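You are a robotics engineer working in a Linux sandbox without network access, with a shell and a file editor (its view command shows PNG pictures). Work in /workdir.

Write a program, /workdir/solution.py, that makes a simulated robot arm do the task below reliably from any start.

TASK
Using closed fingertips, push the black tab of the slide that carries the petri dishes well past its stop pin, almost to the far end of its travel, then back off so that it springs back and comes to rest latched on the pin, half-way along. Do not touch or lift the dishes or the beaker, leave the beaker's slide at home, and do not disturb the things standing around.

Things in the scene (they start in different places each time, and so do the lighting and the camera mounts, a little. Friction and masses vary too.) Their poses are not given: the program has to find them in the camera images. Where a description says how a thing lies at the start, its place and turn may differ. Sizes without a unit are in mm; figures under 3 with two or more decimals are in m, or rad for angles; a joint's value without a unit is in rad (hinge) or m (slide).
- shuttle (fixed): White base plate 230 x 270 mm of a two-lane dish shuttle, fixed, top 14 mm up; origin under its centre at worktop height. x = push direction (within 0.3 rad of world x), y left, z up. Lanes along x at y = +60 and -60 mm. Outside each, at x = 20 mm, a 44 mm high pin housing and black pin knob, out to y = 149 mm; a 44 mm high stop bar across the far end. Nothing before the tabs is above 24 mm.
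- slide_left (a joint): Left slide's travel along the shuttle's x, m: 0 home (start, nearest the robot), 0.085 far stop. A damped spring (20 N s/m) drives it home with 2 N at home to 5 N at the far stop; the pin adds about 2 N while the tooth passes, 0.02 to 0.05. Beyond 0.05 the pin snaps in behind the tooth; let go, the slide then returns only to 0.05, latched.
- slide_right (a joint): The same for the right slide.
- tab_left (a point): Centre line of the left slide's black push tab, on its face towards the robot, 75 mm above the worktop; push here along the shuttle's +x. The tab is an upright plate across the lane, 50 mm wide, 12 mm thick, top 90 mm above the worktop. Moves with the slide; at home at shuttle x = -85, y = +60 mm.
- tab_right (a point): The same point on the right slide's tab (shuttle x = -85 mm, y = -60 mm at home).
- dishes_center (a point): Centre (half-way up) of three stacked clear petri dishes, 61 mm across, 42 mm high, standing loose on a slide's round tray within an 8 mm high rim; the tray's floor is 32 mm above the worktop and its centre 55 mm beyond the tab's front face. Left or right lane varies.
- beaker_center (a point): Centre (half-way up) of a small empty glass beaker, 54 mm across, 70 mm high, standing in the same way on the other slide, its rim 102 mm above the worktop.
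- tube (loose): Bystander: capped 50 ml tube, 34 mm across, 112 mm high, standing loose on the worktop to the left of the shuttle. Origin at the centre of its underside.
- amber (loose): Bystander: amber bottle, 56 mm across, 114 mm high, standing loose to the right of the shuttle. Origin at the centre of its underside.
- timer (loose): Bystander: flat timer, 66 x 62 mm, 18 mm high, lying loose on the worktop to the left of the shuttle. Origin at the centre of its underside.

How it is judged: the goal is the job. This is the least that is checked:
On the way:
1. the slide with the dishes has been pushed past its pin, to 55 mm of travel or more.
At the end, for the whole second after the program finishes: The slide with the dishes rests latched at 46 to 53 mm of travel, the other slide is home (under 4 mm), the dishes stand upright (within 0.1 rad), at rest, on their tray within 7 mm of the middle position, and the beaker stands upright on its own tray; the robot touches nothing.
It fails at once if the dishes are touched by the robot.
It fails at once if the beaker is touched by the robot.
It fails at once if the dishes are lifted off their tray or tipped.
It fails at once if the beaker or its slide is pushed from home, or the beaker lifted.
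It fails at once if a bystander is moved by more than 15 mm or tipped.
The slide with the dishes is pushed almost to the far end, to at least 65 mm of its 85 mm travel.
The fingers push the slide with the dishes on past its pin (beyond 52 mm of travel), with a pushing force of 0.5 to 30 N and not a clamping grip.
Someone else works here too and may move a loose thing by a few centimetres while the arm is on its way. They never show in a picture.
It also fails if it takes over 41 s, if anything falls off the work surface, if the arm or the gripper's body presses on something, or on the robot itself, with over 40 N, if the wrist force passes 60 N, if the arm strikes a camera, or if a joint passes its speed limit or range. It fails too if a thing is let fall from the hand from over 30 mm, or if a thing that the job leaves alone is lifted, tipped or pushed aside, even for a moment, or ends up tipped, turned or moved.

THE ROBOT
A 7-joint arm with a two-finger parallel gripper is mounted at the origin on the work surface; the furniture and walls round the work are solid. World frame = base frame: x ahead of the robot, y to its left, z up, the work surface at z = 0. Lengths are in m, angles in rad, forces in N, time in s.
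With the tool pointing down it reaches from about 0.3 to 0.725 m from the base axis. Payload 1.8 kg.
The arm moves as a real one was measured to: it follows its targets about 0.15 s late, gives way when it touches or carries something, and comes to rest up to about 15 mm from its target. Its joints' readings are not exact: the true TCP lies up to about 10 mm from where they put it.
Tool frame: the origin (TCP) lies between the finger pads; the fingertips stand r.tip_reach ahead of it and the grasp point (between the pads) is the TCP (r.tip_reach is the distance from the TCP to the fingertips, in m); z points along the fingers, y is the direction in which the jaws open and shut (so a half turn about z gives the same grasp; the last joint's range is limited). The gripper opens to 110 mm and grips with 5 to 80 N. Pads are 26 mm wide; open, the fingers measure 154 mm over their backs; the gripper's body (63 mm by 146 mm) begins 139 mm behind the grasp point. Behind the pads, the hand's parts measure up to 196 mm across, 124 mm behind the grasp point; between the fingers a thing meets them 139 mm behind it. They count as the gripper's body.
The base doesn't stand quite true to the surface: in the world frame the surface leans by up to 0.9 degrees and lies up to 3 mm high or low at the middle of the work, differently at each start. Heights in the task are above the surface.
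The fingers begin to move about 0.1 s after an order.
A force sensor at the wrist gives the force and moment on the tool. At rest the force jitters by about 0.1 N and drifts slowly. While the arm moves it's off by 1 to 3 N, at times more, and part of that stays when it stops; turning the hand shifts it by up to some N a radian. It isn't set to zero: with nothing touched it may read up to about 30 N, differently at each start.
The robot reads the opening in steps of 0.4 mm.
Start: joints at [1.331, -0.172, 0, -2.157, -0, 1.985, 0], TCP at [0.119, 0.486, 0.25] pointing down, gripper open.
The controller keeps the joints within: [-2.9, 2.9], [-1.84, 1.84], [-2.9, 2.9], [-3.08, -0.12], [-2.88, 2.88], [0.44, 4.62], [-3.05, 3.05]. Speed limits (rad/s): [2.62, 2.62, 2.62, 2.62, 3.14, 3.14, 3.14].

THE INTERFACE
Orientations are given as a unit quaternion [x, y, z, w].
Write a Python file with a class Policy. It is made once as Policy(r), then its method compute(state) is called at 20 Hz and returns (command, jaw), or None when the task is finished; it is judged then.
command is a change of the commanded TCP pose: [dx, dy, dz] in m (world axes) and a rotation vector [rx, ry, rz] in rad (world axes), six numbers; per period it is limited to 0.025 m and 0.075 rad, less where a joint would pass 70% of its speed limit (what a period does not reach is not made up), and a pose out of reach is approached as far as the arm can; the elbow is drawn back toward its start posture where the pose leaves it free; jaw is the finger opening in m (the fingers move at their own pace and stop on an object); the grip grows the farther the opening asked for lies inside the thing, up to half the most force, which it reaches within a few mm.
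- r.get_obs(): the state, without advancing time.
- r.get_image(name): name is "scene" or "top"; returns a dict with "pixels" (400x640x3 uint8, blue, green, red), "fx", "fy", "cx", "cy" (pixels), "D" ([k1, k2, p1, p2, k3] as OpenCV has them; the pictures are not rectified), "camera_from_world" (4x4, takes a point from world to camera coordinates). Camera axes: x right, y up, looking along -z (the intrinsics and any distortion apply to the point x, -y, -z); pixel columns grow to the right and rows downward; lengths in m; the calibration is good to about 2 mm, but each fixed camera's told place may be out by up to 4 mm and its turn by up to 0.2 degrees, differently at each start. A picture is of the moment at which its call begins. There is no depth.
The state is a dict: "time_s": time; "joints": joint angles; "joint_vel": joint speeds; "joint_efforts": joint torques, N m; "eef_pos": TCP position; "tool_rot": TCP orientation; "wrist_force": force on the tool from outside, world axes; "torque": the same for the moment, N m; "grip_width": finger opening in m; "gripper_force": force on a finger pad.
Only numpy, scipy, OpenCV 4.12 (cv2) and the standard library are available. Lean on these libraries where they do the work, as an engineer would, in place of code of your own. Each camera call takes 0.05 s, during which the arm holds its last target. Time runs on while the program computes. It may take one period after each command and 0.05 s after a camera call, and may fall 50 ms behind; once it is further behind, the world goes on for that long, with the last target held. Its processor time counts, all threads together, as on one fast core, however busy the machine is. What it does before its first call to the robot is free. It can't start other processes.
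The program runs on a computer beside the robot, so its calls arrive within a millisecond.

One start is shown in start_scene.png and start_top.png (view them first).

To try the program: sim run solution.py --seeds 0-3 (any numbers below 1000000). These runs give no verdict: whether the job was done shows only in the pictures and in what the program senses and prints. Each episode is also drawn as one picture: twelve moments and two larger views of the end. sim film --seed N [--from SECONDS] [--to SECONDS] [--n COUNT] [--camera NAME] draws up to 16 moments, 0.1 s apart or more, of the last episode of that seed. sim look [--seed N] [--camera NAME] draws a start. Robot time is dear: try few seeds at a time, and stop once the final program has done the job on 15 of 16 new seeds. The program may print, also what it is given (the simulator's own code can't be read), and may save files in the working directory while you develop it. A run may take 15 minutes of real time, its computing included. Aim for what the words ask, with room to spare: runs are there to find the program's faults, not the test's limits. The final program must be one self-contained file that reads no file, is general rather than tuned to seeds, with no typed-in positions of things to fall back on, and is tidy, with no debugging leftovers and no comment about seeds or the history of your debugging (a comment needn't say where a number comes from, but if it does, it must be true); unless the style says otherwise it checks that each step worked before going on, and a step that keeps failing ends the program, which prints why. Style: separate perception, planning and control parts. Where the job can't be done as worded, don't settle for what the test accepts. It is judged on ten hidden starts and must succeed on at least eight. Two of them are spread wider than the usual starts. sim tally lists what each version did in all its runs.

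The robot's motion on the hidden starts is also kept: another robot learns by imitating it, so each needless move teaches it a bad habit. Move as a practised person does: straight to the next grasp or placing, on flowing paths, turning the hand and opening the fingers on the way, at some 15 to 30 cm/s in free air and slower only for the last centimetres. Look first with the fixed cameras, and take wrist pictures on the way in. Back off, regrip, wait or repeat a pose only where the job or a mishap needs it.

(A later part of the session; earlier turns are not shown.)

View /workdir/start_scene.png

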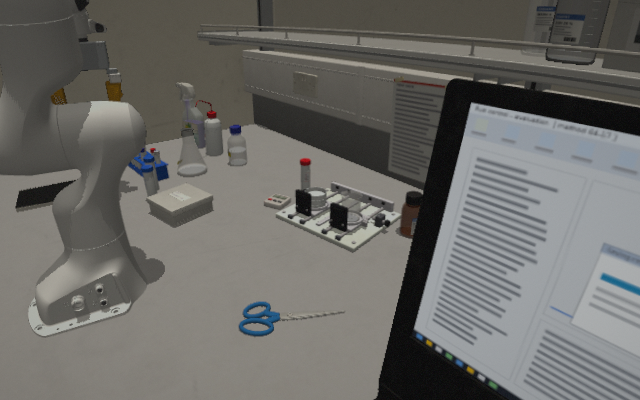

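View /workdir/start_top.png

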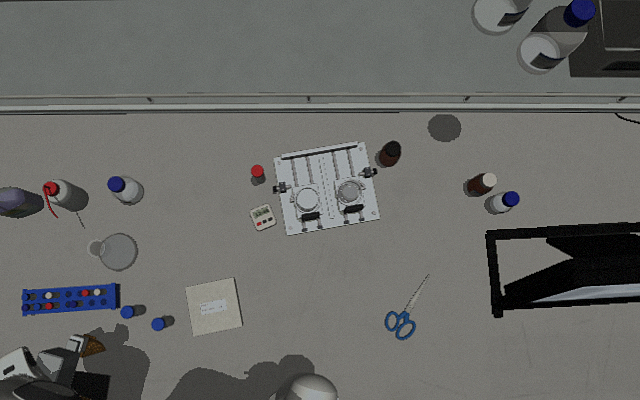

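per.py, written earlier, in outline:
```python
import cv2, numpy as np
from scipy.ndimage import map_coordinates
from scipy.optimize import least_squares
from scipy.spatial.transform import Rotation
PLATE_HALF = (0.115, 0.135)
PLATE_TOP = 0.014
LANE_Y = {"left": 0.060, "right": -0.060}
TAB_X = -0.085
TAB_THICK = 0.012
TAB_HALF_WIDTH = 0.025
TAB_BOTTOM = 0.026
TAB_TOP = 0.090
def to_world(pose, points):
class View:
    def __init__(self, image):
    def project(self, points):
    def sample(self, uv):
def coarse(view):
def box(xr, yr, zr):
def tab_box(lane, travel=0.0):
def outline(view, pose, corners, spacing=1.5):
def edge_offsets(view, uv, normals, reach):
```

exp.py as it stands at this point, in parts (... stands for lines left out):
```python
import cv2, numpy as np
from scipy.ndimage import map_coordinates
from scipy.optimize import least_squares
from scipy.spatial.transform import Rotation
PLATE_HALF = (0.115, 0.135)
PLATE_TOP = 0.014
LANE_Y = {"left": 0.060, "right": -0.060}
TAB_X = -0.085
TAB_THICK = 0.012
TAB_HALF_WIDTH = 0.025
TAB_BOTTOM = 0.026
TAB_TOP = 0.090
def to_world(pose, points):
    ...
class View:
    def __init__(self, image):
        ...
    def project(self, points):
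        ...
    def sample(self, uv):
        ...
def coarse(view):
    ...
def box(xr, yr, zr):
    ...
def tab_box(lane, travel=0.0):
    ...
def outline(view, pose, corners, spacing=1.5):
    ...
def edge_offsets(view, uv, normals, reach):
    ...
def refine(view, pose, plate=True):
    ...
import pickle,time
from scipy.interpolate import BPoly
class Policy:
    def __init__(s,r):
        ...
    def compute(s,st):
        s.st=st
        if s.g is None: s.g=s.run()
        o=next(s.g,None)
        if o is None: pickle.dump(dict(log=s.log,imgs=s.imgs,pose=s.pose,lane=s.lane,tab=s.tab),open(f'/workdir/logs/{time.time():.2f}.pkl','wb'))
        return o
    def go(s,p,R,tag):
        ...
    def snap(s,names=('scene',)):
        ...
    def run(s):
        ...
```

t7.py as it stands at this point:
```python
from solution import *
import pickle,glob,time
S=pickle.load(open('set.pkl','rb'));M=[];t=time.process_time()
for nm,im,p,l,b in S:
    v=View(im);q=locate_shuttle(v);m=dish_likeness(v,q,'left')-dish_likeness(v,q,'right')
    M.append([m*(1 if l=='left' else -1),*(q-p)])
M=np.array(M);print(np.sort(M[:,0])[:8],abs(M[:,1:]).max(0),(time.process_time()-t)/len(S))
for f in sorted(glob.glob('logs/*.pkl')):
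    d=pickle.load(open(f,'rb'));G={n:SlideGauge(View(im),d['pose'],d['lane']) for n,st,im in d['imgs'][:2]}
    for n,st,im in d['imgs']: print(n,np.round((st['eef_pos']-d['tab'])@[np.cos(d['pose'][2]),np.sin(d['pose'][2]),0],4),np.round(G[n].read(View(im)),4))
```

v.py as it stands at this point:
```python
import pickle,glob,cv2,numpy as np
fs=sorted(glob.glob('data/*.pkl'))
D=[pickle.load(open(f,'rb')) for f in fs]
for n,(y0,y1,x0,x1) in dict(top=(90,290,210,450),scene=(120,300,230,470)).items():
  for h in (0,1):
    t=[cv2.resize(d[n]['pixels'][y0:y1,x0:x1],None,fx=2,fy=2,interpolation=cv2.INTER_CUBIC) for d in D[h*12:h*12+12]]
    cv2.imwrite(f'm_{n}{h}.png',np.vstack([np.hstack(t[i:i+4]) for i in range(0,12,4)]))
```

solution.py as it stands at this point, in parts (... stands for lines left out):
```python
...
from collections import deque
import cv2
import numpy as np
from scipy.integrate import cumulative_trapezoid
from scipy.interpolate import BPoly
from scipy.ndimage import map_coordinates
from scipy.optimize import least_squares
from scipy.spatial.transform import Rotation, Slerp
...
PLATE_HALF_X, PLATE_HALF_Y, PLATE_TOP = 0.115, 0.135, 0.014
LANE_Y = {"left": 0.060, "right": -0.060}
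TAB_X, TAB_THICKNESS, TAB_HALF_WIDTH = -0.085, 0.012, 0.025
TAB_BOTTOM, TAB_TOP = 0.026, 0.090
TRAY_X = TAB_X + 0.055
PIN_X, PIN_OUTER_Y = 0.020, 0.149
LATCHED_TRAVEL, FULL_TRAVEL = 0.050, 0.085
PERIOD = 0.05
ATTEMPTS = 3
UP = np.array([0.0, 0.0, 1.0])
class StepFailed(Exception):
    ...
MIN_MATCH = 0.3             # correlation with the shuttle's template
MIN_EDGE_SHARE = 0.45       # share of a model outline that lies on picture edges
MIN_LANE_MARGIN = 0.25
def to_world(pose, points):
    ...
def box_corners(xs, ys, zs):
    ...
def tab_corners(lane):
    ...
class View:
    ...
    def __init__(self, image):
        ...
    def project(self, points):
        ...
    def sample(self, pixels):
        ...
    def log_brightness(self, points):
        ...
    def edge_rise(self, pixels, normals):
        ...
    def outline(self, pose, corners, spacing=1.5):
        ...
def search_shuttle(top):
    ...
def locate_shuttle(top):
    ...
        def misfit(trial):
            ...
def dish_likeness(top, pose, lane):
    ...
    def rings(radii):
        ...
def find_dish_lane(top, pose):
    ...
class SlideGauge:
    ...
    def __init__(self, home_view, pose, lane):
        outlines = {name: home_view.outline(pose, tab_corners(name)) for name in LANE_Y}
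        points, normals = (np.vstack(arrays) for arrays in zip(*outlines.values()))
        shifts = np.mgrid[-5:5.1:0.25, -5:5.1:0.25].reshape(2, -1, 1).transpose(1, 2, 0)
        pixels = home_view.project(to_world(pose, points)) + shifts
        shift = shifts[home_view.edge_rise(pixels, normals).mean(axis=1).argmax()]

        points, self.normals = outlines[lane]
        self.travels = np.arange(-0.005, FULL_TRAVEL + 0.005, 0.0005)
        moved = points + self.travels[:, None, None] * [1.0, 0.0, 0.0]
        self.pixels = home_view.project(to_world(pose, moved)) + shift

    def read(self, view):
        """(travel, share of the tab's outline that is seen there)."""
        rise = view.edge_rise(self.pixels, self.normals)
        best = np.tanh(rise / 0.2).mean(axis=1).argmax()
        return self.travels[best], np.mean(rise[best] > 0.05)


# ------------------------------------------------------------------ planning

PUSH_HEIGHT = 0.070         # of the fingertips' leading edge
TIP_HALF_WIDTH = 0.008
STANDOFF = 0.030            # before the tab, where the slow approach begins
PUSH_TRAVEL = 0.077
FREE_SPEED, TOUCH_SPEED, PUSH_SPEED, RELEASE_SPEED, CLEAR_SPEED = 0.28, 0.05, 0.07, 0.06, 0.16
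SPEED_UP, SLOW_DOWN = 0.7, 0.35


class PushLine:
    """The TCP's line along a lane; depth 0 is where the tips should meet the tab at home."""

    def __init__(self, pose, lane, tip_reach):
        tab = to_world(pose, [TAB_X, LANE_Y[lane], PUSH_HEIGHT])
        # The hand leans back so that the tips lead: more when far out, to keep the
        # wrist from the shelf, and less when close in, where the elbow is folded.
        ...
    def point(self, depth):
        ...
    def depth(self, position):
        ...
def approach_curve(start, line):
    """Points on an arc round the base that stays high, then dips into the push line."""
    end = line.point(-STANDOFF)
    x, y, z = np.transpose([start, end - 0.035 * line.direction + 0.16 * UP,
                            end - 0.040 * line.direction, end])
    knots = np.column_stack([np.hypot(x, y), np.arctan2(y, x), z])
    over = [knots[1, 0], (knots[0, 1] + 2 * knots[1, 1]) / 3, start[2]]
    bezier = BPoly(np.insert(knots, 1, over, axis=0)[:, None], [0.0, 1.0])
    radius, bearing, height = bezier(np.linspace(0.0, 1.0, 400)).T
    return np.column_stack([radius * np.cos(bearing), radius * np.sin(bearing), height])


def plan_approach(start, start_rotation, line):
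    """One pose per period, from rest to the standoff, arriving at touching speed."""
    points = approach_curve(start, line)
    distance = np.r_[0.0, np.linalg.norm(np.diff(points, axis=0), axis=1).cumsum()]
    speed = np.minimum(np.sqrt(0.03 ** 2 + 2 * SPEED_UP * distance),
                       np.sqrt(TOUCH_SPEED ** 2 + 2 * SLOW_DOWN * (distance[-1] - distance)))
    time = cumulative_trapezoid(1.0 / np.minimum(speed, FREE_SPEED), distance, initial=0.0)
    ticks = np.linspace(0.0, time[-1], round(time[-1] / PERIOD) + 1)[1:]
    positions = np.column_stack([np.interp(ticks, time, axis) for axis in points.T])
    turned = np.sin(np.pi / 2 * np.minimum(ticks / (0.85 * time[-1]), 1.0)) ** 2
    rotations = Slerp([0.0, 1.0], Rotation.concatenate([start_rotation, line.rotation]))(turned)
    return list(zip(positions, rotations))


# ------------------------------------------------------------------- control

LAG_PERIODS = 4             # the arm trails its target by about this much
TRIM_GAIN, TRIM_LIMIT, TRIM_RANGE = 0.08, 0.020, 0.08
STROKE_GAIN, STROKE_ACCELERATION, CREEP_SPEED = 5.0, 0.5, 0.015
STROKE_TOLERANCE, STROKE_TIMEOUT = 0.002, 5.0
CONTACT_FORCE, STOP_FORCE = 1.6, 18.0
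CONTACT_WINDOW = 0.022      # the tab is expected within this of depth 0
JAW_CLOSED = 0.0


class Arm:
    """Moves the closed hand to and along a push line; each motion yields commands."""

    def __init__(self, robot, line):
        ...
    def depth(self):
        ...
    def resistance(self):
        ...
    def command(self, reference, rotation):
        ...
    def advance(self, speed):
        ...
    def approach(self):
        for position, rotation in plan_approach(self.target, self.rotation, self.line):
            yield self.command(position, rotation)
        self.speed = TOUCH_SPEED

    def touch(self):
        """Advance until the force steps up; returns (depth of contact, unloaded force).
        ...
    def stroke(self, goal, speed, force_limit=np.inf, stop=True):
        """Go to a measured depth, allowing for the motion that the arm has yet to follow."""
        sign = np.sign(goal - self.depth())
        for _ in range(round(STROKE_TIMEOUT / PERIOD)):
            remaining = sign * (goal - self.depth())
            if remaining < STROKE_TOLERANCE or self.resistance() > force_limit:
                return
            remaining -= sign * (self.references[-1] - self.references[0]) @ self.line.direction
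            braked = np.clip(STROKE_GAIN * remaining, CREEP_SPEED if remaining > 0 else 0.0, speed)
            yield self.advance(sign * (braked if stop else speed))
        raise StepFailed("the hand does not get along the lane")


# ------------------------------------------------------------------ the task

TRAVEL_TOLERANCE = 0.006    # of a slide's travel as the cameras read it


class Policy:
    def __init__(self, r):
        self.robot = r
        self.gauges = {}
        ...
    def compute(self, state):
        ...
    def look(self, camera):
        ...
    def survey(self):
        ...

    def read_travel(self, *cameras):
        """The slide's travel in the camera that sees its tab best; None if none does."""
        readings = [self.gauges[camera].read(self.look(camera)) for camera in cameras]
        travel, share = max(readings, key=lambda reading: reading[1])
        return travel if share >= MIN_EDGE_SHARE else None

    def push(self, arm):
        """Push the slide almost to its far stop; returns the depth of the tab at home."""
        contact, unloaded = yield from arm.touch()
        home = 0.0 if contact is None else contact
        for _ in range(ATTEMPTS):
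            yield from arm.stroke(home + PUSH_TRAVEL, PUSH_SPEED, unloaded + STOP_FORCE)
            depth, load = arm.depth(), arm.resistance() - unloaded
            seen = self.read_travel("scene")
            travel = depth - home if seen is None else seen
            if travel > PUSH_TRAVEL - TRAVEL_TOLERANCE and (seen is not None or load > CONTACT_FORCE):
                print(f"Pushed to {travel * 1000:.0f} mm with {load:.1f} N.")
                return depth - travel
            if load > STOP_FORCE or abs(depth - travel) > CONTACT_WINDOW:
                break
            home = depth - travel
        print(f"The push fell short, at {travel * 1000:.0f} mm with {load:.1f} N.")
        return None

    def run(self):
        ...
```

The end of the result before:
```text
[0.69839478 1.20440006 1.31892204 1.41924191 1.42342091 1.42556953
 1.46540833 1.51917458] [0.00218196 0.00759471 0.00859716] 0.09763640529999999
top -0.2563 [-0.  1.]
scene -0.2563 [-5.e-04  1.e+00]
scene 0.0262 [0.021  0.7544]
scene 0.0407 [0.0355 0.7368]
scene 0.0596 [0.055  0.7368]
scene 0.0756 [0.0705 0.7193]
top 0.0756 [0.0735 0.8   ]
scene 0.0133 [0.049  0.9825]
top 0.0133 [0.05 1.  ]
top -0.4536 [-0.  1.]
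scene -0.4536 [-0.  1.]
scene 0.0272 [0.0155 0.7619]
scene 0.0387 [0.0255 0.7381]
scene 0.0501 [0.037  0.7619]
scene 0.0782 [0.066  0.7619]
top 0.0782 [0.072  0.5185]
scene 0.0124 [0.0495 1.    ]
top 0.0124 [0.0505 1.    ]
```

```bash
cd /workdir; python - <<'E'
s=open('solution.py').read()
s=s[:s.index('    def push(self, arm):')]+'''    def find_tab(self, arm):
        """Touch the tab; returns (its depth at home, the unloaded force)."""
        home, unloaded = yield from arm.touch()
        if home is None:
            depth, travel = arm.depth(), self.read_travel("scene")
            if travel is None or travel < STROKE_TOLERANCE:
                yield from arm.stroke(-STANDOFF, CLEAR_SPEED)
                raise StepFailed("the tab was neither felt nor seen to move")
            home = depth - travel
        return home, unloaded

    def push(self, arm, home, unloaded):
        """Push almost to the far stop; returns (whether it got there, the tab's depth at home).

        If the scene camera shows that the slide is short of the mark, the push goes on.
        """
        for _ in range(ATTEMPTS):
            yield from arm.stroke(home + PUSH_TRAVEL, PUSH_SPEED, unloaded + STOP_FORCE)
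            depth, load = arm.depth(), arm.resistance() - unloaded
            travel = self.read_travel("scene")
            if travel is None or abs(depth - travel) > CONTACT_WINDOW:
                travel = depth - home if load > CONTACT_FORCE else 0.0
            print(f"Pushed to {travel * 1000:.0f} mm with {load:.1f} N.")
            if travel > PUSH_TRAVEL - TRAVEL_TOLERANCE:
                return True, depth - travel
            if load > STOP_FORCE or abs(depth - travel) > CONTACT_WINDOW:
                break
            home = depth - travel
        return False, home

    def run(self):
        arm = Arm(self.robot, self.survey())
        yield from arm.approach()
        home, unloaded = yield from self.find_tab(arm)
        for _ in range(ATTEMPTS):
            far_enough, home = yield from self.push(arm, home, unloaded)
            yield from arm.back_off(home)
            travel = self.read_travel("top", "scene")
            if travel is None:
                raise StepFailed("the tab is hidden from both cameras, so the latch is unconfirmed")
            print(f"The slide rests at {travel * 1000:.0f} mm.")
            if far_enough and abs(travel - LATCHED_TRAVEL) < TRAVEL_TOLERANCE:
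                return
        raise StepFailed("the slide does not latch" if far_enough else "the push keeps falling short")
'''
s=s.replace('''        raise StepFailed("the hand does not get along the lane")
''','''        raise StepFailed("the hand does not get along the lane")

    def back_off(self, home):
        """Let the slide down gently onto its pin, then draw clear."""
        yield from self.stroke(home + LATCHED_TRAVEL, RELEASE_SPEED, stop=False)
        yield from self.stroke(home, CLEAR_SPEED)
''').replace('''        self.speed = TOUCH_SPEED
''','''        self.speed = TOUCH_SPEED
        if self.robot.get_obs()["grip_width"] > JAW_CLOSED + JAW_TOLERANCE:
            raise StepFailed("the fingers have not closed")
''').replace("JAW_CLOSED = 0.0","JAW_CLOSED, JAW_TOLERANCE = 0.0, 0.005").replace("CONTACT_WINDOW = 0.022","CONTACT_WINDOW = 0.024").replace("TRAVEL_TOLERANCE = 0.006","TRAVEL_TOLERANCE = 0.007")
open('solution.py','w').write(s)
E
cat > tail.py <<'E'

import pickle,time
_P=Policy
class Policy(_P):
    def __init__(s,r):
        super().__init__(r);s.log=[];s.imgs=[]
    def look(s,c):
        st=s.robot.get_obs();im=s.robot.get_image(c);s.imgs.append((c,st,im));return View(im)
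    def survey(s):
        s.line=super().survey();return s.line
    def find_tab(s,arm):
        s.arm=arm;s.h=yield from super().find_tab(arm);return s.h
    def compute(s,st):
        o=super().compute(st);s.log.append(dict(st,cmd=None if o is None else o[0]))
        if o is None:
            L=s.line;d=np.array([L.depth(e['eef_pos']) for e in s.log]);J=np.array([e['joints'] for e in s.log])
            pk=np.array([e['eef_pos'] for e in s.log if L.depth(e['eef_pos'])>s.h[0] and e['time_s']>2]);e=pk-L.origin
            lat=e@np.cross(UP,L.direction)
            print(f'origin {L.origin.round(3)} yaw {L.direction[1]:.2f} contact {s.h[0]*1e3:.1f} peak {(d[len(d)//2:].max()-s.h[0])*1e3:.1f} j4 {J[:,3].min():.2f}',[(c,np.round(s.gauges[c].read(View(im)),4).tolist()) for c,_,im in s.imgs[2:]])
            pickle.dump(dict(log=s.log,imgs=s.imgs,o=L.origin,dir=L.direction,h=s.h),open(f'/workdir/logs/{time.time():.2f}.pkl','wb'))
        return o
E
cat > an2.py <<'E'
import pickle,glob,sys,numpy as np,cv2
from solution import View
N=int(sys.argv[1]);tiles=[]
for f in sorted(glob.glob('logs/*.pkl'))[-N:]:
    d=pickle.load(open(f,'rb'));R=np.array([d['dir'],np.cross([0,0,1],d['dir']),[0,0,1]])
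    T=np.array([e['time_s'] for e in d['log']]);P=np.array([R@(e['eef_pos']-d['o']) for e in d['log']])*1e3;F=np.array([-e['wrist_force']@d['dir'] for e in d['log']])-d['h'][1]
    V=np.linalg.norm(np.gradient(P,T,axis=0),axis=1)
    im=np.full((240,480,3),255,np.uint8)
    for y in range(0,240,20): cv2.line(im,(0,y),(480,y),(225,)*3 if y!=160 else (0,0,0))
    for y,c in((P[:,0]*2,(255,0,0)),(P[:,1]*2,(0,160,0)),(P[:,2]*2,(160,160,0)),(F*10,(0,0,255)),(V/2,(150,150,150))):
        cv2.polylines(im,[np.c_[T*58,160-y].astype(np.int32)],False,c,1,cv2.LINE_AA)
    cv2.putText(im,str(d['o'].round(3)),(5,230),0,.5,0);t=[im]
    for n,st,i in d['imgs'][-3:-1]:
        c=View(i).project(d['o']+.05*d['dir']).astype(int);t.append(cv2.resize(i['pixels'][c[1]-40:c[1]+40,c[0]-40:c[0]+40],None,fx=3,fy=3,interpolation=cv2.INTER_CUBIC))
    tiles.append(np.hstack(t))
cv2.imwrite('z.png',np.vstack([np.hstack(tiles[i:i+2]) for i in range(0,N,2)]))
E
cat solution.py tail.py > dev.py; sim run dev.py --seeds 8-11; python an2.py 4
```

View /workdir/z.png

```text
seed 8: ran (7.45 s, 0.2 s of it while the program computed)
  peaks (forces smoothed over 0.04 s; joint_speed as a share of its limit): {'wrist_N': 11.1, 'joint_speed': 0.27}
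  printed:
    The dishes are in the left lane.
    Pushed to 74 mm with 5.1 N.
    The slide rests at 48 mm.
    origin [0.417 0.207 0.087] yaw 0.17 contact 2.1 peak 78.7 j4 -2.85 [('scene', [0.074, 0.5263]), ('top', [0.0505, 0.7742]), ('scene', [0.048, 0.9474])]
seed 9: ran (8.23 s, 0.18 s of it while the program computed)
  peaks (forces smoothed over 0.04 s; joint_speed as a share of its limit): {'wrist_N': 11.02, 'joint_speed': 0.24}
  printed:
    The dishes are in the left lane.
    Pushed to 75 mm with 5.1 N.
    The slide rests at 50 mm.
    origin [ 0.473 -0.001  0.087] yaw 0.17 contact -3.2 peak 78.8 j4 -2.86 [('scene', [0.075, 0.6522]), ('top', [0.05, 1.0]), ('scene', [0.0485, 1.0])]
seed 10: ran (8.83 s, 0.13 s of it while the program computed)
  peaks (forces smoothed over 0.04 s; joint_speed as a share of its limit): {'wrist_N': 11.16, 'joint_speed': 0.23}
  printed:
    The dishes are in the right lane.
    Pushed to 74 mm with 5.1 N.
    The slide rests at 50 mm.
    origin [ 0.385 -0.179  0.087] yaw -0.21 contact 1.1 peak 79.4 j4 -2.92 [('scene', [0.0745, 0.7647]), ('top', [0.05, 1.0]), ('scene', [0.05, 1.0])]
seed 11: ran (8.02 s, 0.12 s of it while the program computed)
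  peaks (forces smoothed over 0.04 s; joint_speed as a share of its limit): {'wrist_N': 11.31, 'joint_speed': 0.24}
  printed:
    The dishes are in the left lane.
    Pushed to 73 mm with 5.1 N.
    The slide rests at 49 mm.
    origin [0.451 0.03  0.087] yaw -0.28 contact 7.3 peak 79.0 j4 -2.86 [('scene', [0.0735, 0.75]), ('top', [0.05, 0.6897]), ('scene', [0.049, 0.85])]
seed 8 drawn, picture: /workdir/pics/film_36_8.png
seed 9 drawn, picture: /workdir/pics/film_36_9.png
seed 10 drawn, picture: /workdir/pics/film_36_10.png
seed 11 drawn, picture: /workdir/pics/film_36_11.png
4 run
```

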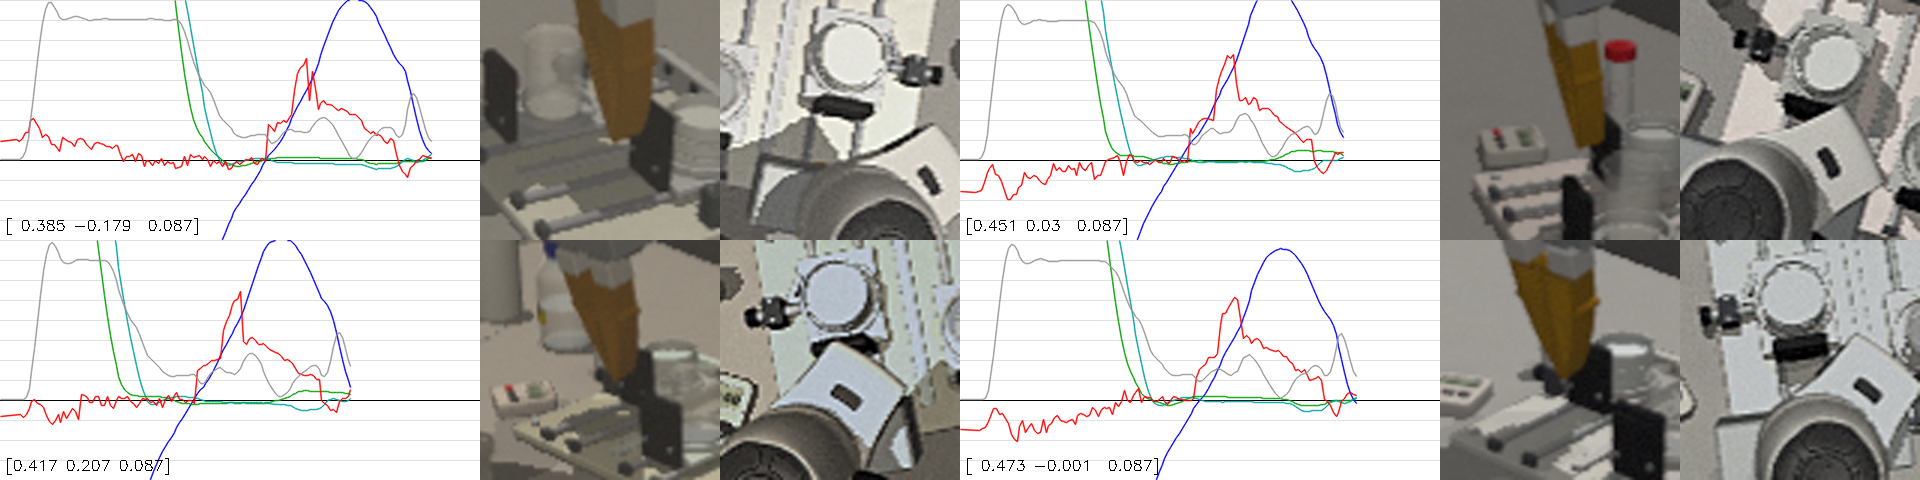

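```bash
cd /workdir; cat > t8.py <<'E'
from solution import *
import pickle,itertools,glob
R0=Rotation.from_quat([.7866,.6174,0,0]);p0=np.array([.119,.486,.248])
w={}
def cyl(T,c,r,h):  # clearance of finger (35 mm radius upward column, tapered at the tip)
    return np.maximum(np.linalg.norm(T[:,:2]-c[:2],axis=1)-r-.025,T[:,2]-h).min()
for x,y,yaw,l in itertools.product((.46,.54,.62),(-.27,0,.15,.27),(-.33,0,.33),LANE_Y):
    p=(x,y,yaw);L=PushLine(p,l,.019);pl=plan_approach(p0,R0,L);T=np.array([a+b.apply([0,0,.019]) for a,b in pl]);o=-LANE_Y[l]
    c=dict(other_tab=cyl(T,to_world(p,[-.079,o,0]),.026,.09),beaker=cyl(T,to_world(p,[-.03,o,0]),.03,.102),
      tube=cyl(T,to_world(p,[-.0,.17,0]),.017,.112),flask=cyl(T,np.array([.40,.49]),.052,.18),box=cyl(T,np.array([.255,.24]),.09,.055),
      t1=cyl(T,np.array([.24,.44]),.017,.12),t2=cyl(T,np.array([.21,.37]),.017,.12),rmin=np.hypot(*np.array([a for a,b in pl]).T[:2]).min(),
      step=-np.linalg.norm(np.diff(T,axis=0),axis=1).max(),rot=-max((b[1]*a[1].inv()).magnitude() for a,b in zip(pl,pl[1:])))
    for k,v in c.items(): w.setdefault(k,[]).append((round(float(v),3),p,l))
for k in w: print(k,sorted(w[k])[:3])
for nm,im,p,l,b in pickle.load(open('set.pkl','rb')):
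    v=View(im);q=locate_shuttle(v)
    if abs(q-p)[:2].max()>.002: print(nm,q-p)
E
python t8.py
```

View /workdir/pics/film_36_8.png

```text
other_tab [(0.045, (0.62, -0.27, 0), 'right'), (0.045, (0.62, -0.27, 0.33), 'right'), (0.046, (0.54, -0.27, 0), 'right')]
beaker [(0.045, (0.62, -0.27, 0.33), 'right'), (0.047, (0.54, -0.27, 0.33), 'right'), (0.047, (0.62, -0.27, 0), 'right')]
tube [(0.053, (0.62, -0.27, 0.33), 'left'), (0.054, (0.54, -0.27, 0.33), 'left'), (0.058, (0.46, -0.27, 0.33), 'left')]
flask [(0.006, (0.54, 0.27, -0.33), 'left'), (0.006, (0.62, 0.27, -0.33), 'left'), (0.02, (0.62, 0.27, 0), 'left')]
box [(0.013, (0.46, 0.15, -0.33), 'left'), (0.013, (0.46, 0.27, 0), 'left'), (0.013, (0.46, 0.27, 0.33), 'left')]
t1 [(0.047, (0.46, 0.27, -0.33), 'left'), (0.059, (0.46, 0.27, 0), 'left'), (0.074, (0.54, 0.27, 0), 'left')]
t2 [(0.043, (0.46, 0.27, 0), 'left'), (0.055, (0.46, 0.27, 0.33), 'left'), (0.059, (0.46, 0.27, -0.33), 'right')]
rmin [(0.297, (0.46, 0, -0.33), 'right'), (0.297, (0.46, 0, 0.33), 'left'), (0.313, (0.46, 0, 0), 'left')]
step [(-0.014, (0.46, -0.27, -0.33), 'left'), (-0.014, (0.46, -0.27, -0.33), 'right'), (-0.014, (0.46, -0.27, 0), 'left')]
rot [(-0.094, (0.46, 0.27, -0.33), 'left'), (-0.083, (0.46, 0.27, -0.33), 'right'), (-0.081, (0.46, 0.15, -0.33), 'left')]
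1007 [-0.00109695 -0.00243697 -0.00345921]
1010 [-0.00185796  0.00540453  0.00323701]
1011 [0.00176165 0.00759471 0.00497996]
1018 [ 0.00064736 -0.0055453  -0.00600762]
1027 [-0.00169867 -0.00459783  0.00241811]
1034 [ 0.00057668 -0.00259152 -0.00334953]
1035 [ 0.00057486 -0.00326829 -0.00334955]
1038 [-0.0003342  -0.00359616 -0.00280507]
1041 [-0.00028664 -0.00669856 -0.00859716]
1056 [-0.00043428  0.00324748  0.00522838]
1066 [-0.00046885 -0.00217502  0.0030263 ]
1069 [-0.00070915 -0.00331749 -0.00120398]
1073 [ 1.56027613e-05 -2.59093912e-03 -3.33350353e-03]
1078 [0.00015082 0.00404012 0.00137407]
1083 [-0.00111906 -0.00277499 -0.00077831]
1094 [-0.0011799   0.00441522  0.00403298]
1100 [-0.00218196 -0.0068351  -0.00706675]
1120 [ 0.00041769 -0.00335262 -0.00166435]
1149 [-0.00054384  0.00355814  0.0056846 ]
1157 [0.00027682 0.00375662 0.00207364]
```

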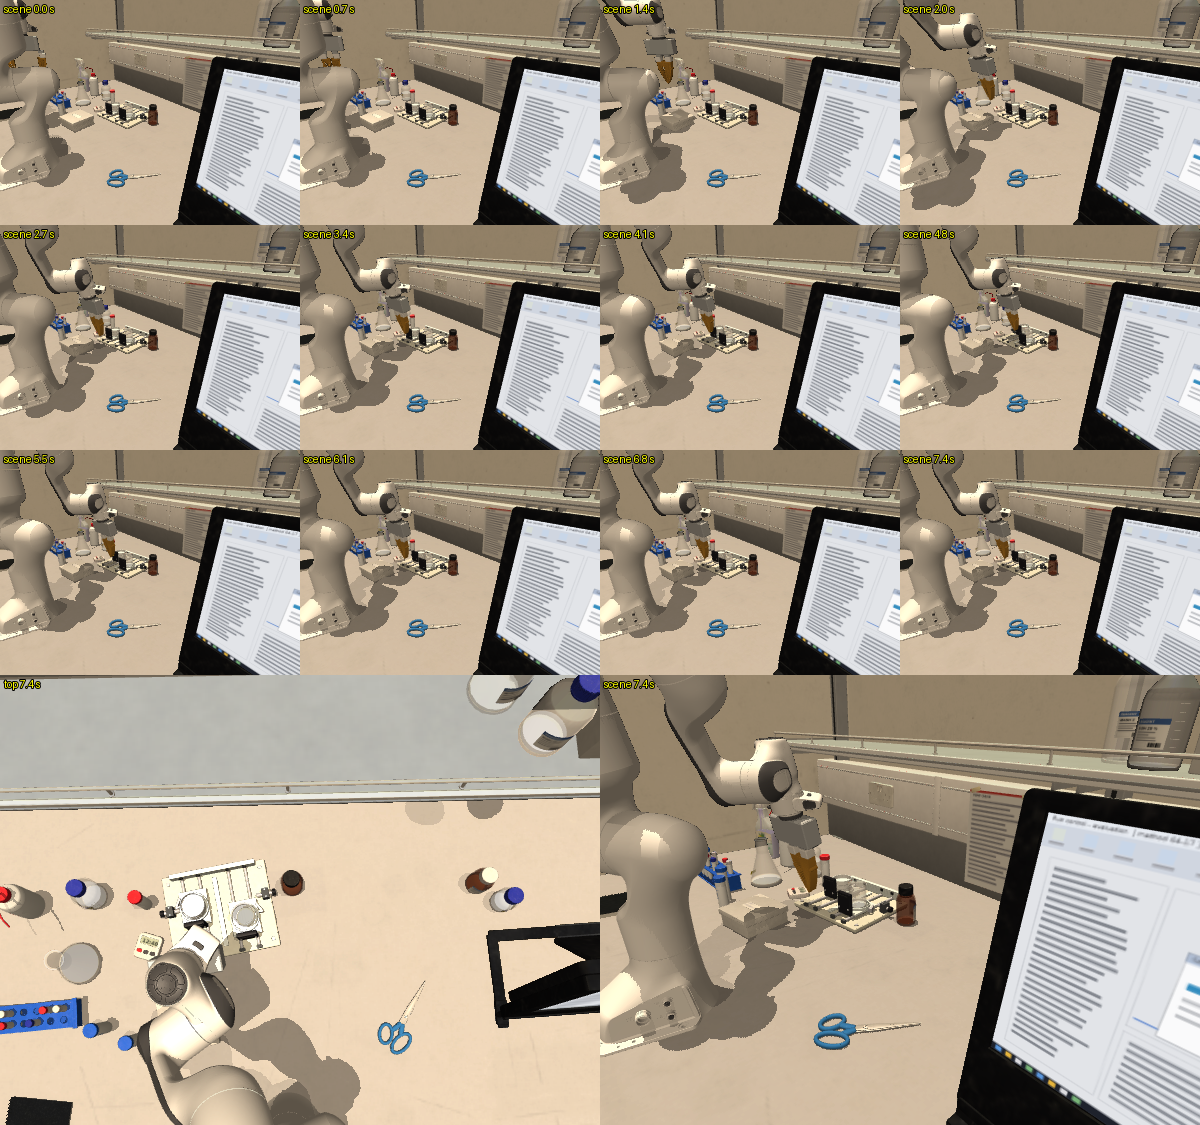

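```bash
cd /workdir; python - <<'E'
s=open('solution.py').read()
s=s.replace("over = [knots[1, 0], (","over = [min(knots[1, 0], SWING_RADIUS), (")
s=s.replace("SPEED_UP, SLOW_DOWN = 0.7, 0.35\n","SPEED_UP, SLOW_DOWN = 0.7, 0.35\nTURN_RATE = 0.65            # greatest mean rate at which the hand turns on the way\nSWING_RADIUS = 0.40\n")
s=s.replace("""    ticks = np.linspace(0.0, time[-1], round(time[-1] / PERIOD) + 1)[1:]
""","""    duration = max(time[-1], (line.rotation * start_rotation.inv()).magnitude() / TURN_RATE)
    ticks = np.linspace(0.0, time[-1], round(duration / PERIOD) + 1)[1:]
""")
open('solution.py','w').write(s)
E
sed -i '/^for nm/,$d' t8.py; python t8.py; python - <<'E'
import pickle,numpy as np
S=pickle.load(open('set.pkl','rb'))[30:]
for nm,k in dict(x=lambda s:s[2][0],y=lambda s:s[2][1],yl=lambda s:s[2][1]-.3*s[2][2],r=lambda s:np.hypot(*s[2][:2])).items():
    o=sorted(S,key=k);print(nm,[(s[0],s[2].round(2).tolist(),s[3]) for s in o[:3]+o[-3:]])
E
```

```text
other_tab [(0.041, (0.62, -0.27, 0.33), 'right'), (0.043, (0.62, -0.27, 0), 'right'), (0.045, (0.54, -0.27, 0), 'right')]
beaker [(0.042, (0.62, -0.27, 0.33), 'right'), (0.046, (0.54, -0.27, 0.33), 'right'), (0.048, (0.46, -0.27, 0.33), 'right')]
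tube [(0.056, (0.54, -0.27, 0.33), 'left'), (0.058, (0.46, -0.27, 0.33), 'left'), (0.06, (0.62, -0.27, 0.33), 'left')]
flask [(0.03, (0.62, 0.27, -0.33), 'left'), (0.037, (0.54, 0.27, -0.33), 'left'), (0.051, (0.46, 0.27, -0.33), 'left')]
box [(0.013, (0.46, 0.15, -0.33), 'left'), (0.013, (0.46, 0.27, 0), 'left'), (0.013, (0.46, 0.27, 0.33), 'left')]
t1 [(0.046, (0.46, 0.27, -0.33), 'left'), (0.06, (0.46, 0.27, 0), 'left'), (0.071, (0.54, 0.27, -0.33), 'left')]
t2 [(0.04, (0.46, 0.27, 0), 'left'), (0.049, (0.46, 0.27, -0.33), 'left'), (0.055, (0.46, 0.27, 0.33), 'left')]
rmin [(0.297, (0.46, 0, -0.33), 'right'), (0.297, (0.46, 0, 0.33), 'left'), (0.313, (0.46, 0, 0), 'left')]
step [(-0.014, (0.46, -0.27, -0.33), 'left'), (-0.014, (0.46, -0.27, -0.33), 'right'), (-0.014, (0.46, -0.27, 0), 'left')]
rot [(-0.061, (0.46, 0.15, -0.33), 'left'), (-0.061, (0.54, 0.15, -0.33), 'right'), (-0.06, (0.46, 0, -0.33), 'left')]
x [('1100', [0.49, -0.14, -0.29], 'left'), ('1090', [0.49, -0.18, 0.09], 'right'), ('1022', [0.49, 0.19, 0.1], 'left'), ('1078', [0.59, 0.02, -0.06], 'left'), ('1139', [0.59, -0.17, -0.18], 'left'), ('1111', [0.6, 0.0, 0.13], 'left')]
y [('1013', [0.55, -0.21, -0.05], 'right'), ('1001', [0.58, -0.2, 0.25], 'right'), ('1088', [0.54, -0.19, -0.11], 'right'), ('1149', [0.54, 0.21, 0.21], 'right'), ('1157', [0.55, 0.21, -0.11], 'right'), ('1054', [0.52, 0.22, 0.15], 'left')]
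yl [('1001', [0.58, -0.2, 0.25], 'right'), ('1086', [0.54, -0.18, 0.28], 'right'), ('1094', [0.5, -0.18, 0.23], 'left'), ('1081', [0.52, 0.21, -0.14], 'left'), ('1036', [0.52, 0.18, -0.26], 'left'), ('1089', [0.54, 0.19, -0.22], 'left')]
r [('1156', [0.5, -0.07, -0.12], 'right'), ('1151', [0.5, -0.03, -0.09], 'right'), ('1103', [0.5, -0.0, -0.19], 'left'), ('1106', [0.58, 0.18, -0.07], 'left'), ('1001', [0.58, -0.2, 0.25], 'right'), ('1139', [0.59, -0.17, -0.18], 'left')]
```

```bash
cd /workdir; cat solution.py tail.py > dev.py; for s in 1022 1036 1001 1139 1103 1111; do sim run dev.py --seeds $s | grep -v '^1 run'; done; python an2.py 6
```

View /workdir/z.png

```text
seed 1022: ran (7.05 s)
  peaks (forces smoothed over 0.04 s; joint_speed as a share of its limit): {'wrist_N': 12.95, 'joint_speed': 0.27}
  printed:
    The dishes are in the left lane.
    Pushed to 74 mm with 5.4 N.
    The slide rests at 50 mm.
    origin [0.405 0.228 0.087] yaw 0.08 contact -2.6 peak 78.5 j4 -2.83 [('scene', [0.0745, 0.75]), ('top', [0.05, 0.9667]), ('scene', [0.05, 0.8611])]
seed 1022 drawn, picture: /workdir/pics/film_37_1022.png
seed 1036: ran (7.65 s)
  peaks (forces smoothed over 0.04 s; joint_speed as a share of its limit): {'wrist_N': 11.07, 'joint_speed': 0.29}
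  printed:
    The dishes are in the left lane.
    Pushed to 75 mm with 4.8 N.
    The slide rests at 49 mm.
    origin [0.445 0.255 0.086] yaw -0.27 contact -0.0 peak 77.1 j4 -2.59 [('scene', [0.075, 0.7742]), ('top', [0.0495, 1.0]), ('scene', [0.05, 0.9677])]
seed 1036 drawn, picture: /workdir/pics/film_38_1036.png
seed 1001: ran (9.02 s, 0.07 s of it while the program computed)
  peaks (forces smoothed over 0.04 s; joint_speed as a share of its limit): {'wrist_N': 11.73, 'joint_speed': 0.35}
  printed:
    The dishes are in the right lane.
    Pushed to 70 mm with 4.7 N.
    The slide rests at 50 mm.
    origin [ 0.48  -0.309  0.086] yaw 0.21 contact -3.7 peak 77.5 j4 -2.51 [('scene', [0.0705, 0.7586]), ('top', [0.05, 1.0]), ('scene', [0.0485, 0.7414])]
seed 1001 drawn, picture: /workdir/pics/film_39_1001.png
seed 1139: ran (8.67 s, 0.23 s of it while the program computed)
  peaks (forces smoothed over 0.04 s; joint_speed as a share of its limit): {'wrist_N': 11.33, 'joint_speed': 0.24}
  printed:
    The dishes are in the left lane.
    Pushed to 76 mm with 5.5 N.
    The slide rests at 50 mm.
    origin [ 0.474 -0.114  0.086] yaw -0.20 contact 5.0 peak 79.7 j4 -2.84 [('scene', [0.076, 0.6889]), ('top', [0.05, 1.0]), ('scene', [0.05, 0.9333])]
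seed 1139 drawn, picture: /workdir/pics/film_40_1139.png
seed 1103: ran (7.75 s)
  peaks (forces smoothed over 0.04 s; joint_speed as a share of its limit): {'wrist_N': 12.15, 'joint_speed': 0.25}
  printed:
    The dishes are in the left lane.
    Pushed to 75 mm with 4.7 N.
    The slide rests at 51 mm.
    origin [0.43  0.065 0.087] yaw -0.19 contact 2.2 peak 79.2 j4 -2.89 [('scene', [0.075, 0.75]), ('top', [0.0515, 1.0]), ('scene', [0.05, 0.85])]
seed 1103 drawn, picture: /workdir/pics/film_41_1103.png
seed 1111: ran (8.02 s, 0.07 s of it while the program computed)
  peaks (forces smoothed over 0.04 s; joint_speed as a share of its limit): {'wrist_N': 11.54, 'joint_speed': 0.24}
  printed:
    The dishes are in the left lane.
    Pushed to 74 mm with 5.2 N.
    The slide rests at 48 mm.
    origin [0.481 0.031 0.086] yaw 0.10 contact 2.4 peak 78.9 j4 -2.85 [('scene', [0.0745, 0.5952]), ('top', [0.0495, 0.9643]), ('scene', [0.0485, 1.0])]
seed 1111 drawn, picture: /workdir/pics/film_42_1111.png
```

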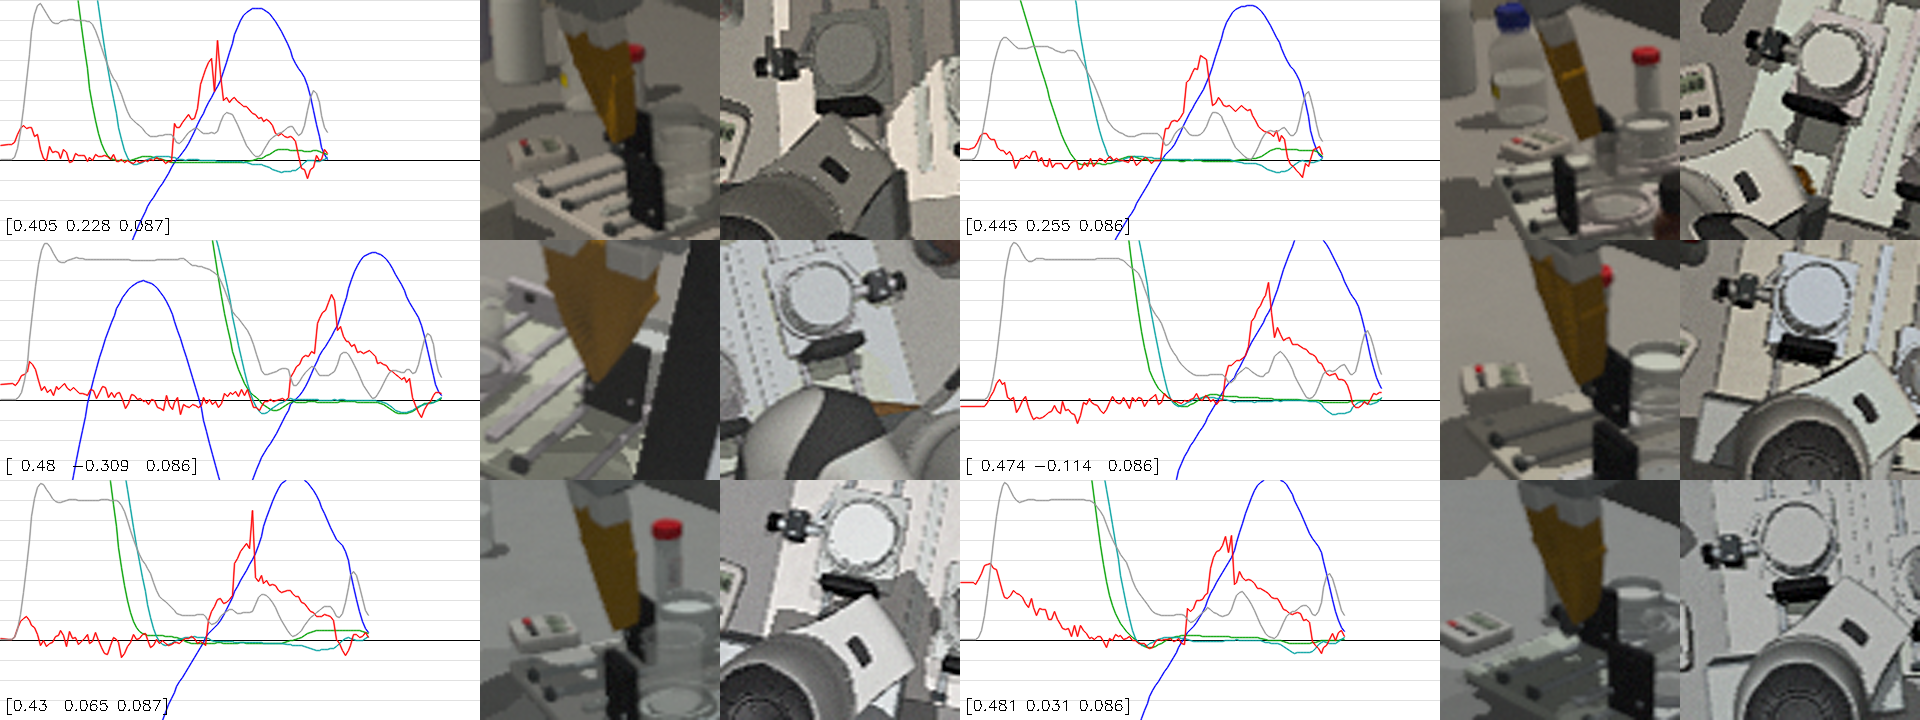

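```bash
cd /workdir; sim film --seed 1001 --from 2.5 --to 6.5 --n 6 --camera top; cat > t9.py <<'E'
from per import *
import pickle,glob
d=pickle.load(open(sorted(glob.glob('logs/*.pkl'))[-4],'rb'));print(d['o'])
im={n:i for n,_,i in d['imgs'][:2]};cv2.imwrite('z.png',cv2.resize(np.vstack([np.hstack([im['top']['pixels'],im['scene']['pixels']]),np.hstack([d['imgs'][-2][2]['pixels'],d['imgs'][-3][2]['pixels']])]),None,fx=1.5,fy=1.5))
for e in d['log'][::10]:print(e['eef_pos'].round(3),e['joints'].round(2))
E
python t9.py
```

View /workdir/z.png

```text
picture: /workdir/pics/part_0_1001.png
[ 0.47971318 -0.30932553  0.08630477]
[0.119 0.486 0.248] [ 1.33 -0.17  0.   -2.16 -0.    1.99 -0.  ]
[0.156 0.474 0.247] [ 1.3  -0.17 -0.04 -2.16 -0.01  1.99 -0.03]
[0.275 0.391 0.248] [ 1.15 -0.24 -0.17 -2.23 -0.05  1.99 -0.16]
[0.369 0.286 0.246] [ 0.96 -0.33 -0.27 -2.33 -0.11  2.06 -0.21]
[0.433 0.162 0.241] [ 0.74 -0.41 -0.36 -2.42 -0.16  2.14 -0.23]
[0.466 0.027 0.232] [ 0.5  -0.45 -0.45 -2.48 -0.17  2.22 -0.3 ]
[ 0.464 -0.113  0.216] [ 0.29 -0.45 -0.57 -2.51 -0.17  2.31 -0.44]
[ 0.436 -0.237  0.174] [ 0.16 -0.33 -0.74 -2.51 -0.06  2.43 -0.73]
[ 0.426 -0.309  0.107] [ 0.13 -0.03 -0.85 -2.44  0.38  2.53 -1.22]
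[ 0.46  -0.318  0.081] [-0.    0.15 -0.67 -2.33  0.52  2.54 -1.29]
[ 0.482 -0.31   0.086] [-0.11  0.15 -0.53 -2.3   0.52  2.54 -1.27]
[ 0.509 -0.304  0.086] [-0.19  0.19 -0.42 -2.24  0.49  2.54 -1.21]
[ 0.546 -0.296  0.086] [-0.24  0.25 -0.32 -2.16  0.47  2.54 -1.14]
[ 0.547 -0.299  0.084] [-0.31  0.26 -0.25 -2.14  0.45  2.54 -1.12]
[ 0.521 -0.304  0.083] [-0.38  0.22 -0.21 -2.2   0.43  2.54 -1.12]
```

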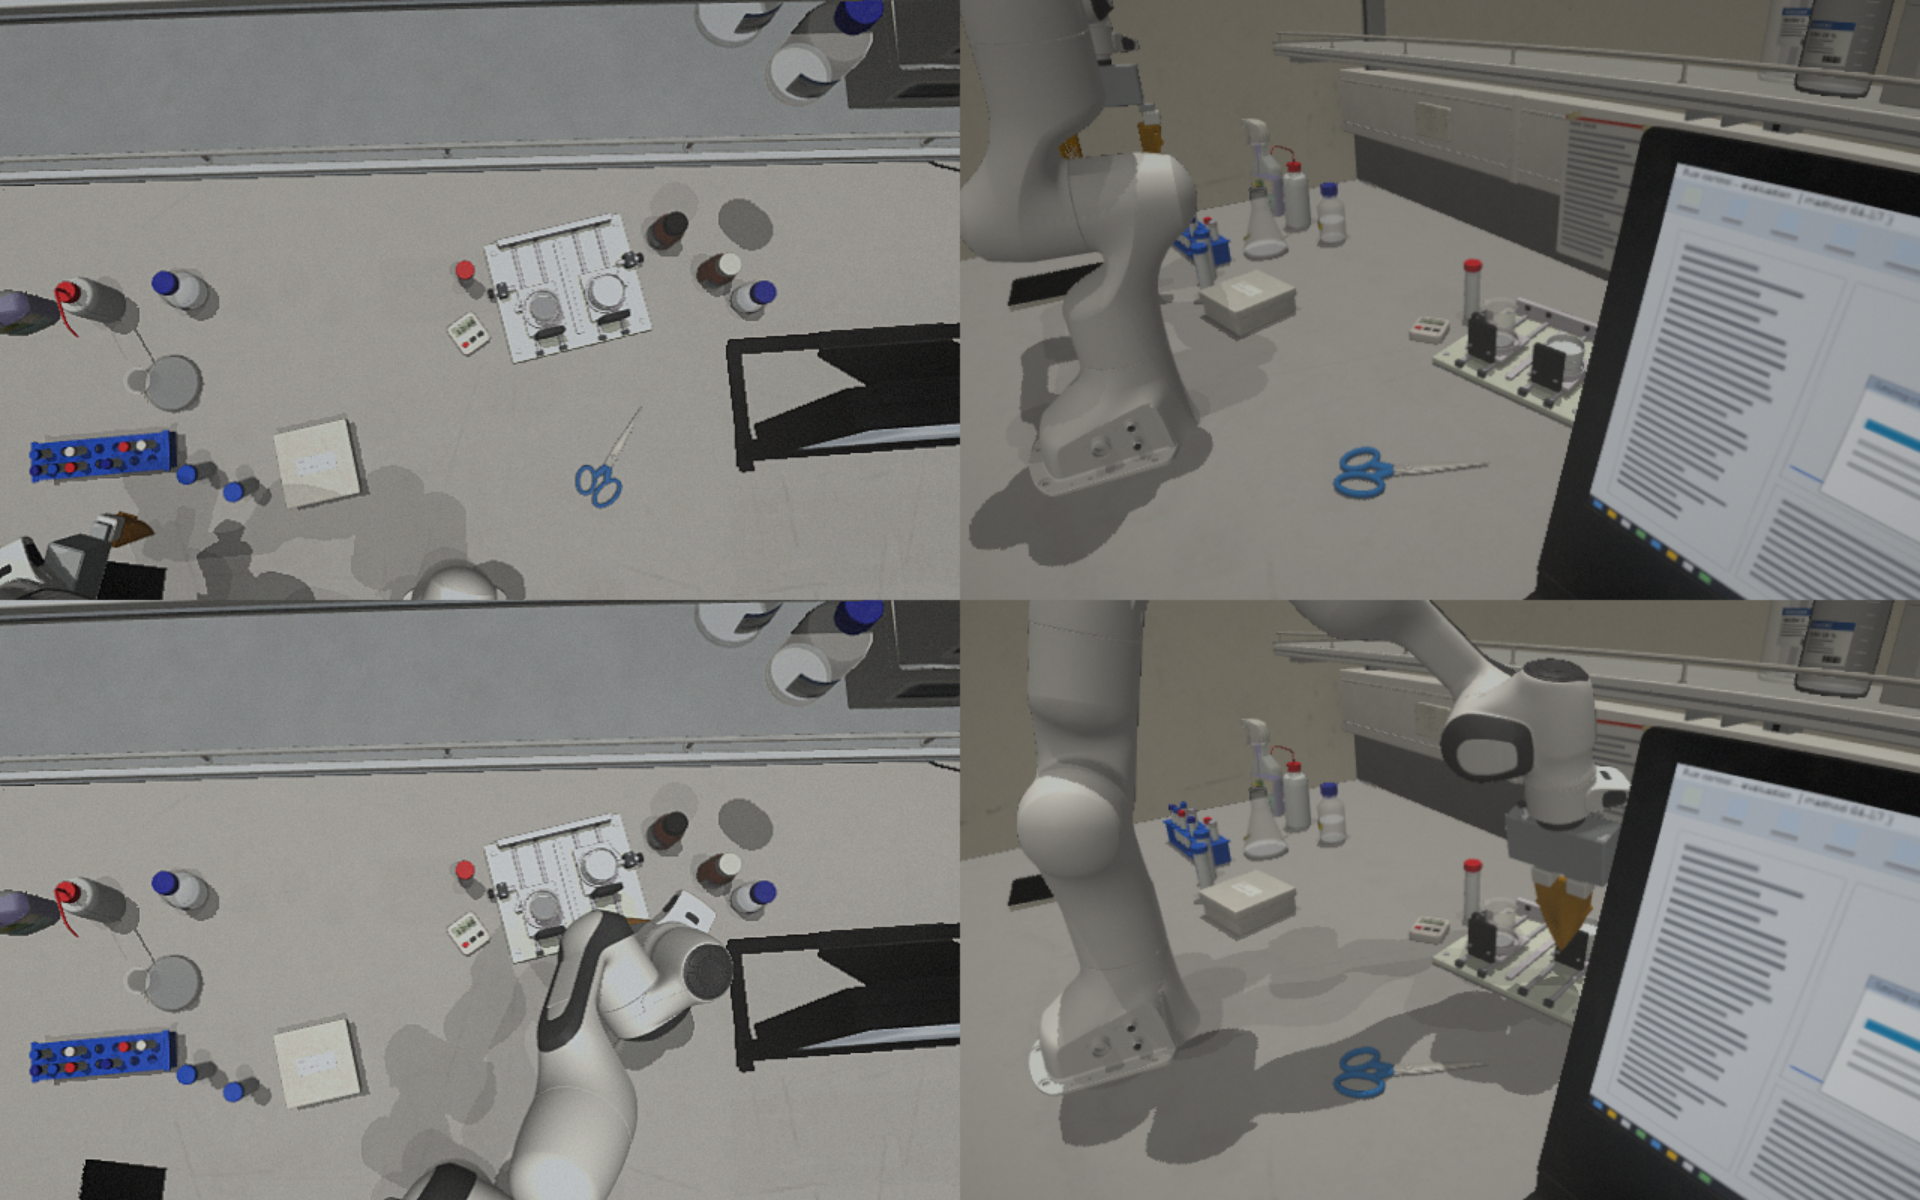

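```bash
cd /workdir; cat >> t9.py <<'E'
def ray(v,u,w):
    n=cv2.undistortPoints(np.array([[[u,w]]],float),v.K,v.D)[0,0];return cv2.Rodrigues(v.rvec)[0].T@np.r_[n,1]
s,t=View(im['scene']),View(im['top'])
for px in((457,86),(384,395)):
  for k in(.4,.45,.5,.55,.6):
    P=s.eye+k*ray(s,*px);print(px,P.round(3),t.project(P[None]).round())
E
python t9.py | tail -10
python - <<'E'
s=open('solution.py').read()
s=s.replace('''        shift = shifts[home_view.edge_rise(pixels, normals).mean(axis=1).argmax()]
''','''        shift = shifts[home_view.edge_rise(pixels, normals).mean(axis=1).argmax()]
''')
s=s.replace('''pose, moved)) + shift

''','''pose, moved)) + shift
        motion = (self.pixels[-1] - self.pixels[0]).mean(axis=0)
        self.leading = self.normals @ motion > 0.5 * np.linalg.norm(motion)
        travel, share = self.read(home_view)
        self.zeroed = share >= MIN_EDGE_SHARE and abs(travel) < 0.003

''')
s=s.replace('''        """(travel, share of the tab's outline that is seen there)."""
''','''        """(travel, share of the tab's outline seen there).

        The fingers never hide the tab's leading edge, so that must be seen too.
        """
''').replace('''        return self.travels[best], np.mean(rise[best] > 0.05)
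''','''        seen = rise[best] > 0.05
        return self.travels[best], min(seen.mean(), seen[self.leading].mean())
''')
s=s.replace('''for camera in cameras]
        travel, share = max(readings, key=lambda reading: reading[1])
''','''
                    for camera in cameras if self.gauges[camera].zeroed]
        travel, share = max(readings, key=lambda reading: reading[1], default=(None, 0.0))
''').replace("(camera)) \n","(camera))\n")
s=s.replace('''            if travel is None or abs(depth - travel) > CONTACT_WINDOW:
                travel = depth - home if load > CONTACT_FORCE else 0.0
''','''            if load > STOP_FORCE and abs(depth - FULL_TRAVEL) < CONTACT_WINDOW:
                travel = FULL_TRAVEL
            elif travel is None or abs(depth - travel) > CONTACT_WINDOW:
                travel = depth - home if load > CONTACT_FORCE else 0.0
''')
open('solution.py','w').write(s)
E
cat > t10.py <<'E'
from solution import *
import pickle,glob
for f in sorted(glob.glob('logs/*.pkl'))[2:]:
    d=pickle.load(open(f,'rb'));v=View(d['imgs'][0][2]);p=locate_shuttle(v);l=find_dish_lane(v,p)
    G={n:SlideGauge(View(im),p,l) for n,st,im in d['imgs'][:2]}
    print([g.zeroed.item() for g in G.values()],[(n,np.round(G[n].read(View(im)),3).tolist()) for n,st,im in d['imgs'][2:]])
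r=[]
for f in sorted(glob.glob('data/*.pkl')):
    d=pickle.load(open(f,'rb'));v=View(d['top']);p=locate_shuttle(v)
    r+=[[SlideGauge(View(d[n]),p,l).zeroed for n in('top','scene')] for l in LANE_Y]
print(np.mean(r,0))
E
python t10.py
```

```text
(457, 86) [ 0.311 -0.521  0.451] [[565. 283.]]
(457, 86) [ 0.357 -0.492  0.442] [[546. 259.]]
(457, 86) [ 0.403 -0.463  0.432] [[527. 236.]]
(457, 86) [ 0.45  -0.434  0.422] [[508. 213.]]
(457, 86) [ 0.496 -0.405  0.412] [[490. 191.]]
(384, 395) [ 0.154 -0.589  0.156] [[539. 343.]]
(384, 395) [ 0.181 -0.569  0.109] [[522. 330.]]
(384, 395) [ 0.207 -0.548  0.062] [[507. 318.]]
(384, 395) [ 0.234 -0.528  0.016] [[492. 306.]]
(384, 395) [ 0.26  -0.508 -0.031] [[479. 296.]]
[True, True] [('scene', [0.074, 0.765]), ('top', [0.05, 1.0]), ('scene', [0.05, 1.0])]
[True, True] [('scene', [0.073, 0.75]), ('top', [0.05, 0.69]), ('scene', [0.049, 0.85])]
[True, True] [('scene', [0.074, 0.526]), ('top', [0.05, 0.774]), ('scene', [0.048, 0.889])]
[True, True] [('scene', [0.075, 0.652]), ('top', [0.05, 1.0]), ('scene', [0.048, 1.0])]
[True, True] [('scene', [0.074, 0.75]), ('top', [0.05, 0.967]), ('scene', [0.05, 0.765])]
[True, True] [('scene', [0.075, 0.774]), ('top', [0.049, 1.0]), ('scene', [0.05, 0.933])]
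[True, True] [('scene', [0.07, 0.679]), ('top', [0.05, 1.0]), ('scene', [0.048, 0.741])]
[True, True] [('scene', [0.076, 0.689]), ('top', [0.05, 1.0]), ('scene', [0.05, 0.933])]
[True, True] [('scene', [0.075, 0.75]), ('top', [0.051, 1.0]), ('scene', [0.05, 0.85])]
[True, True] [('scene', [0.074, 0.595]), ('top', [0.049, 0.964]), ('scene', [0.048, 1.0])]
[1. 1.]
```

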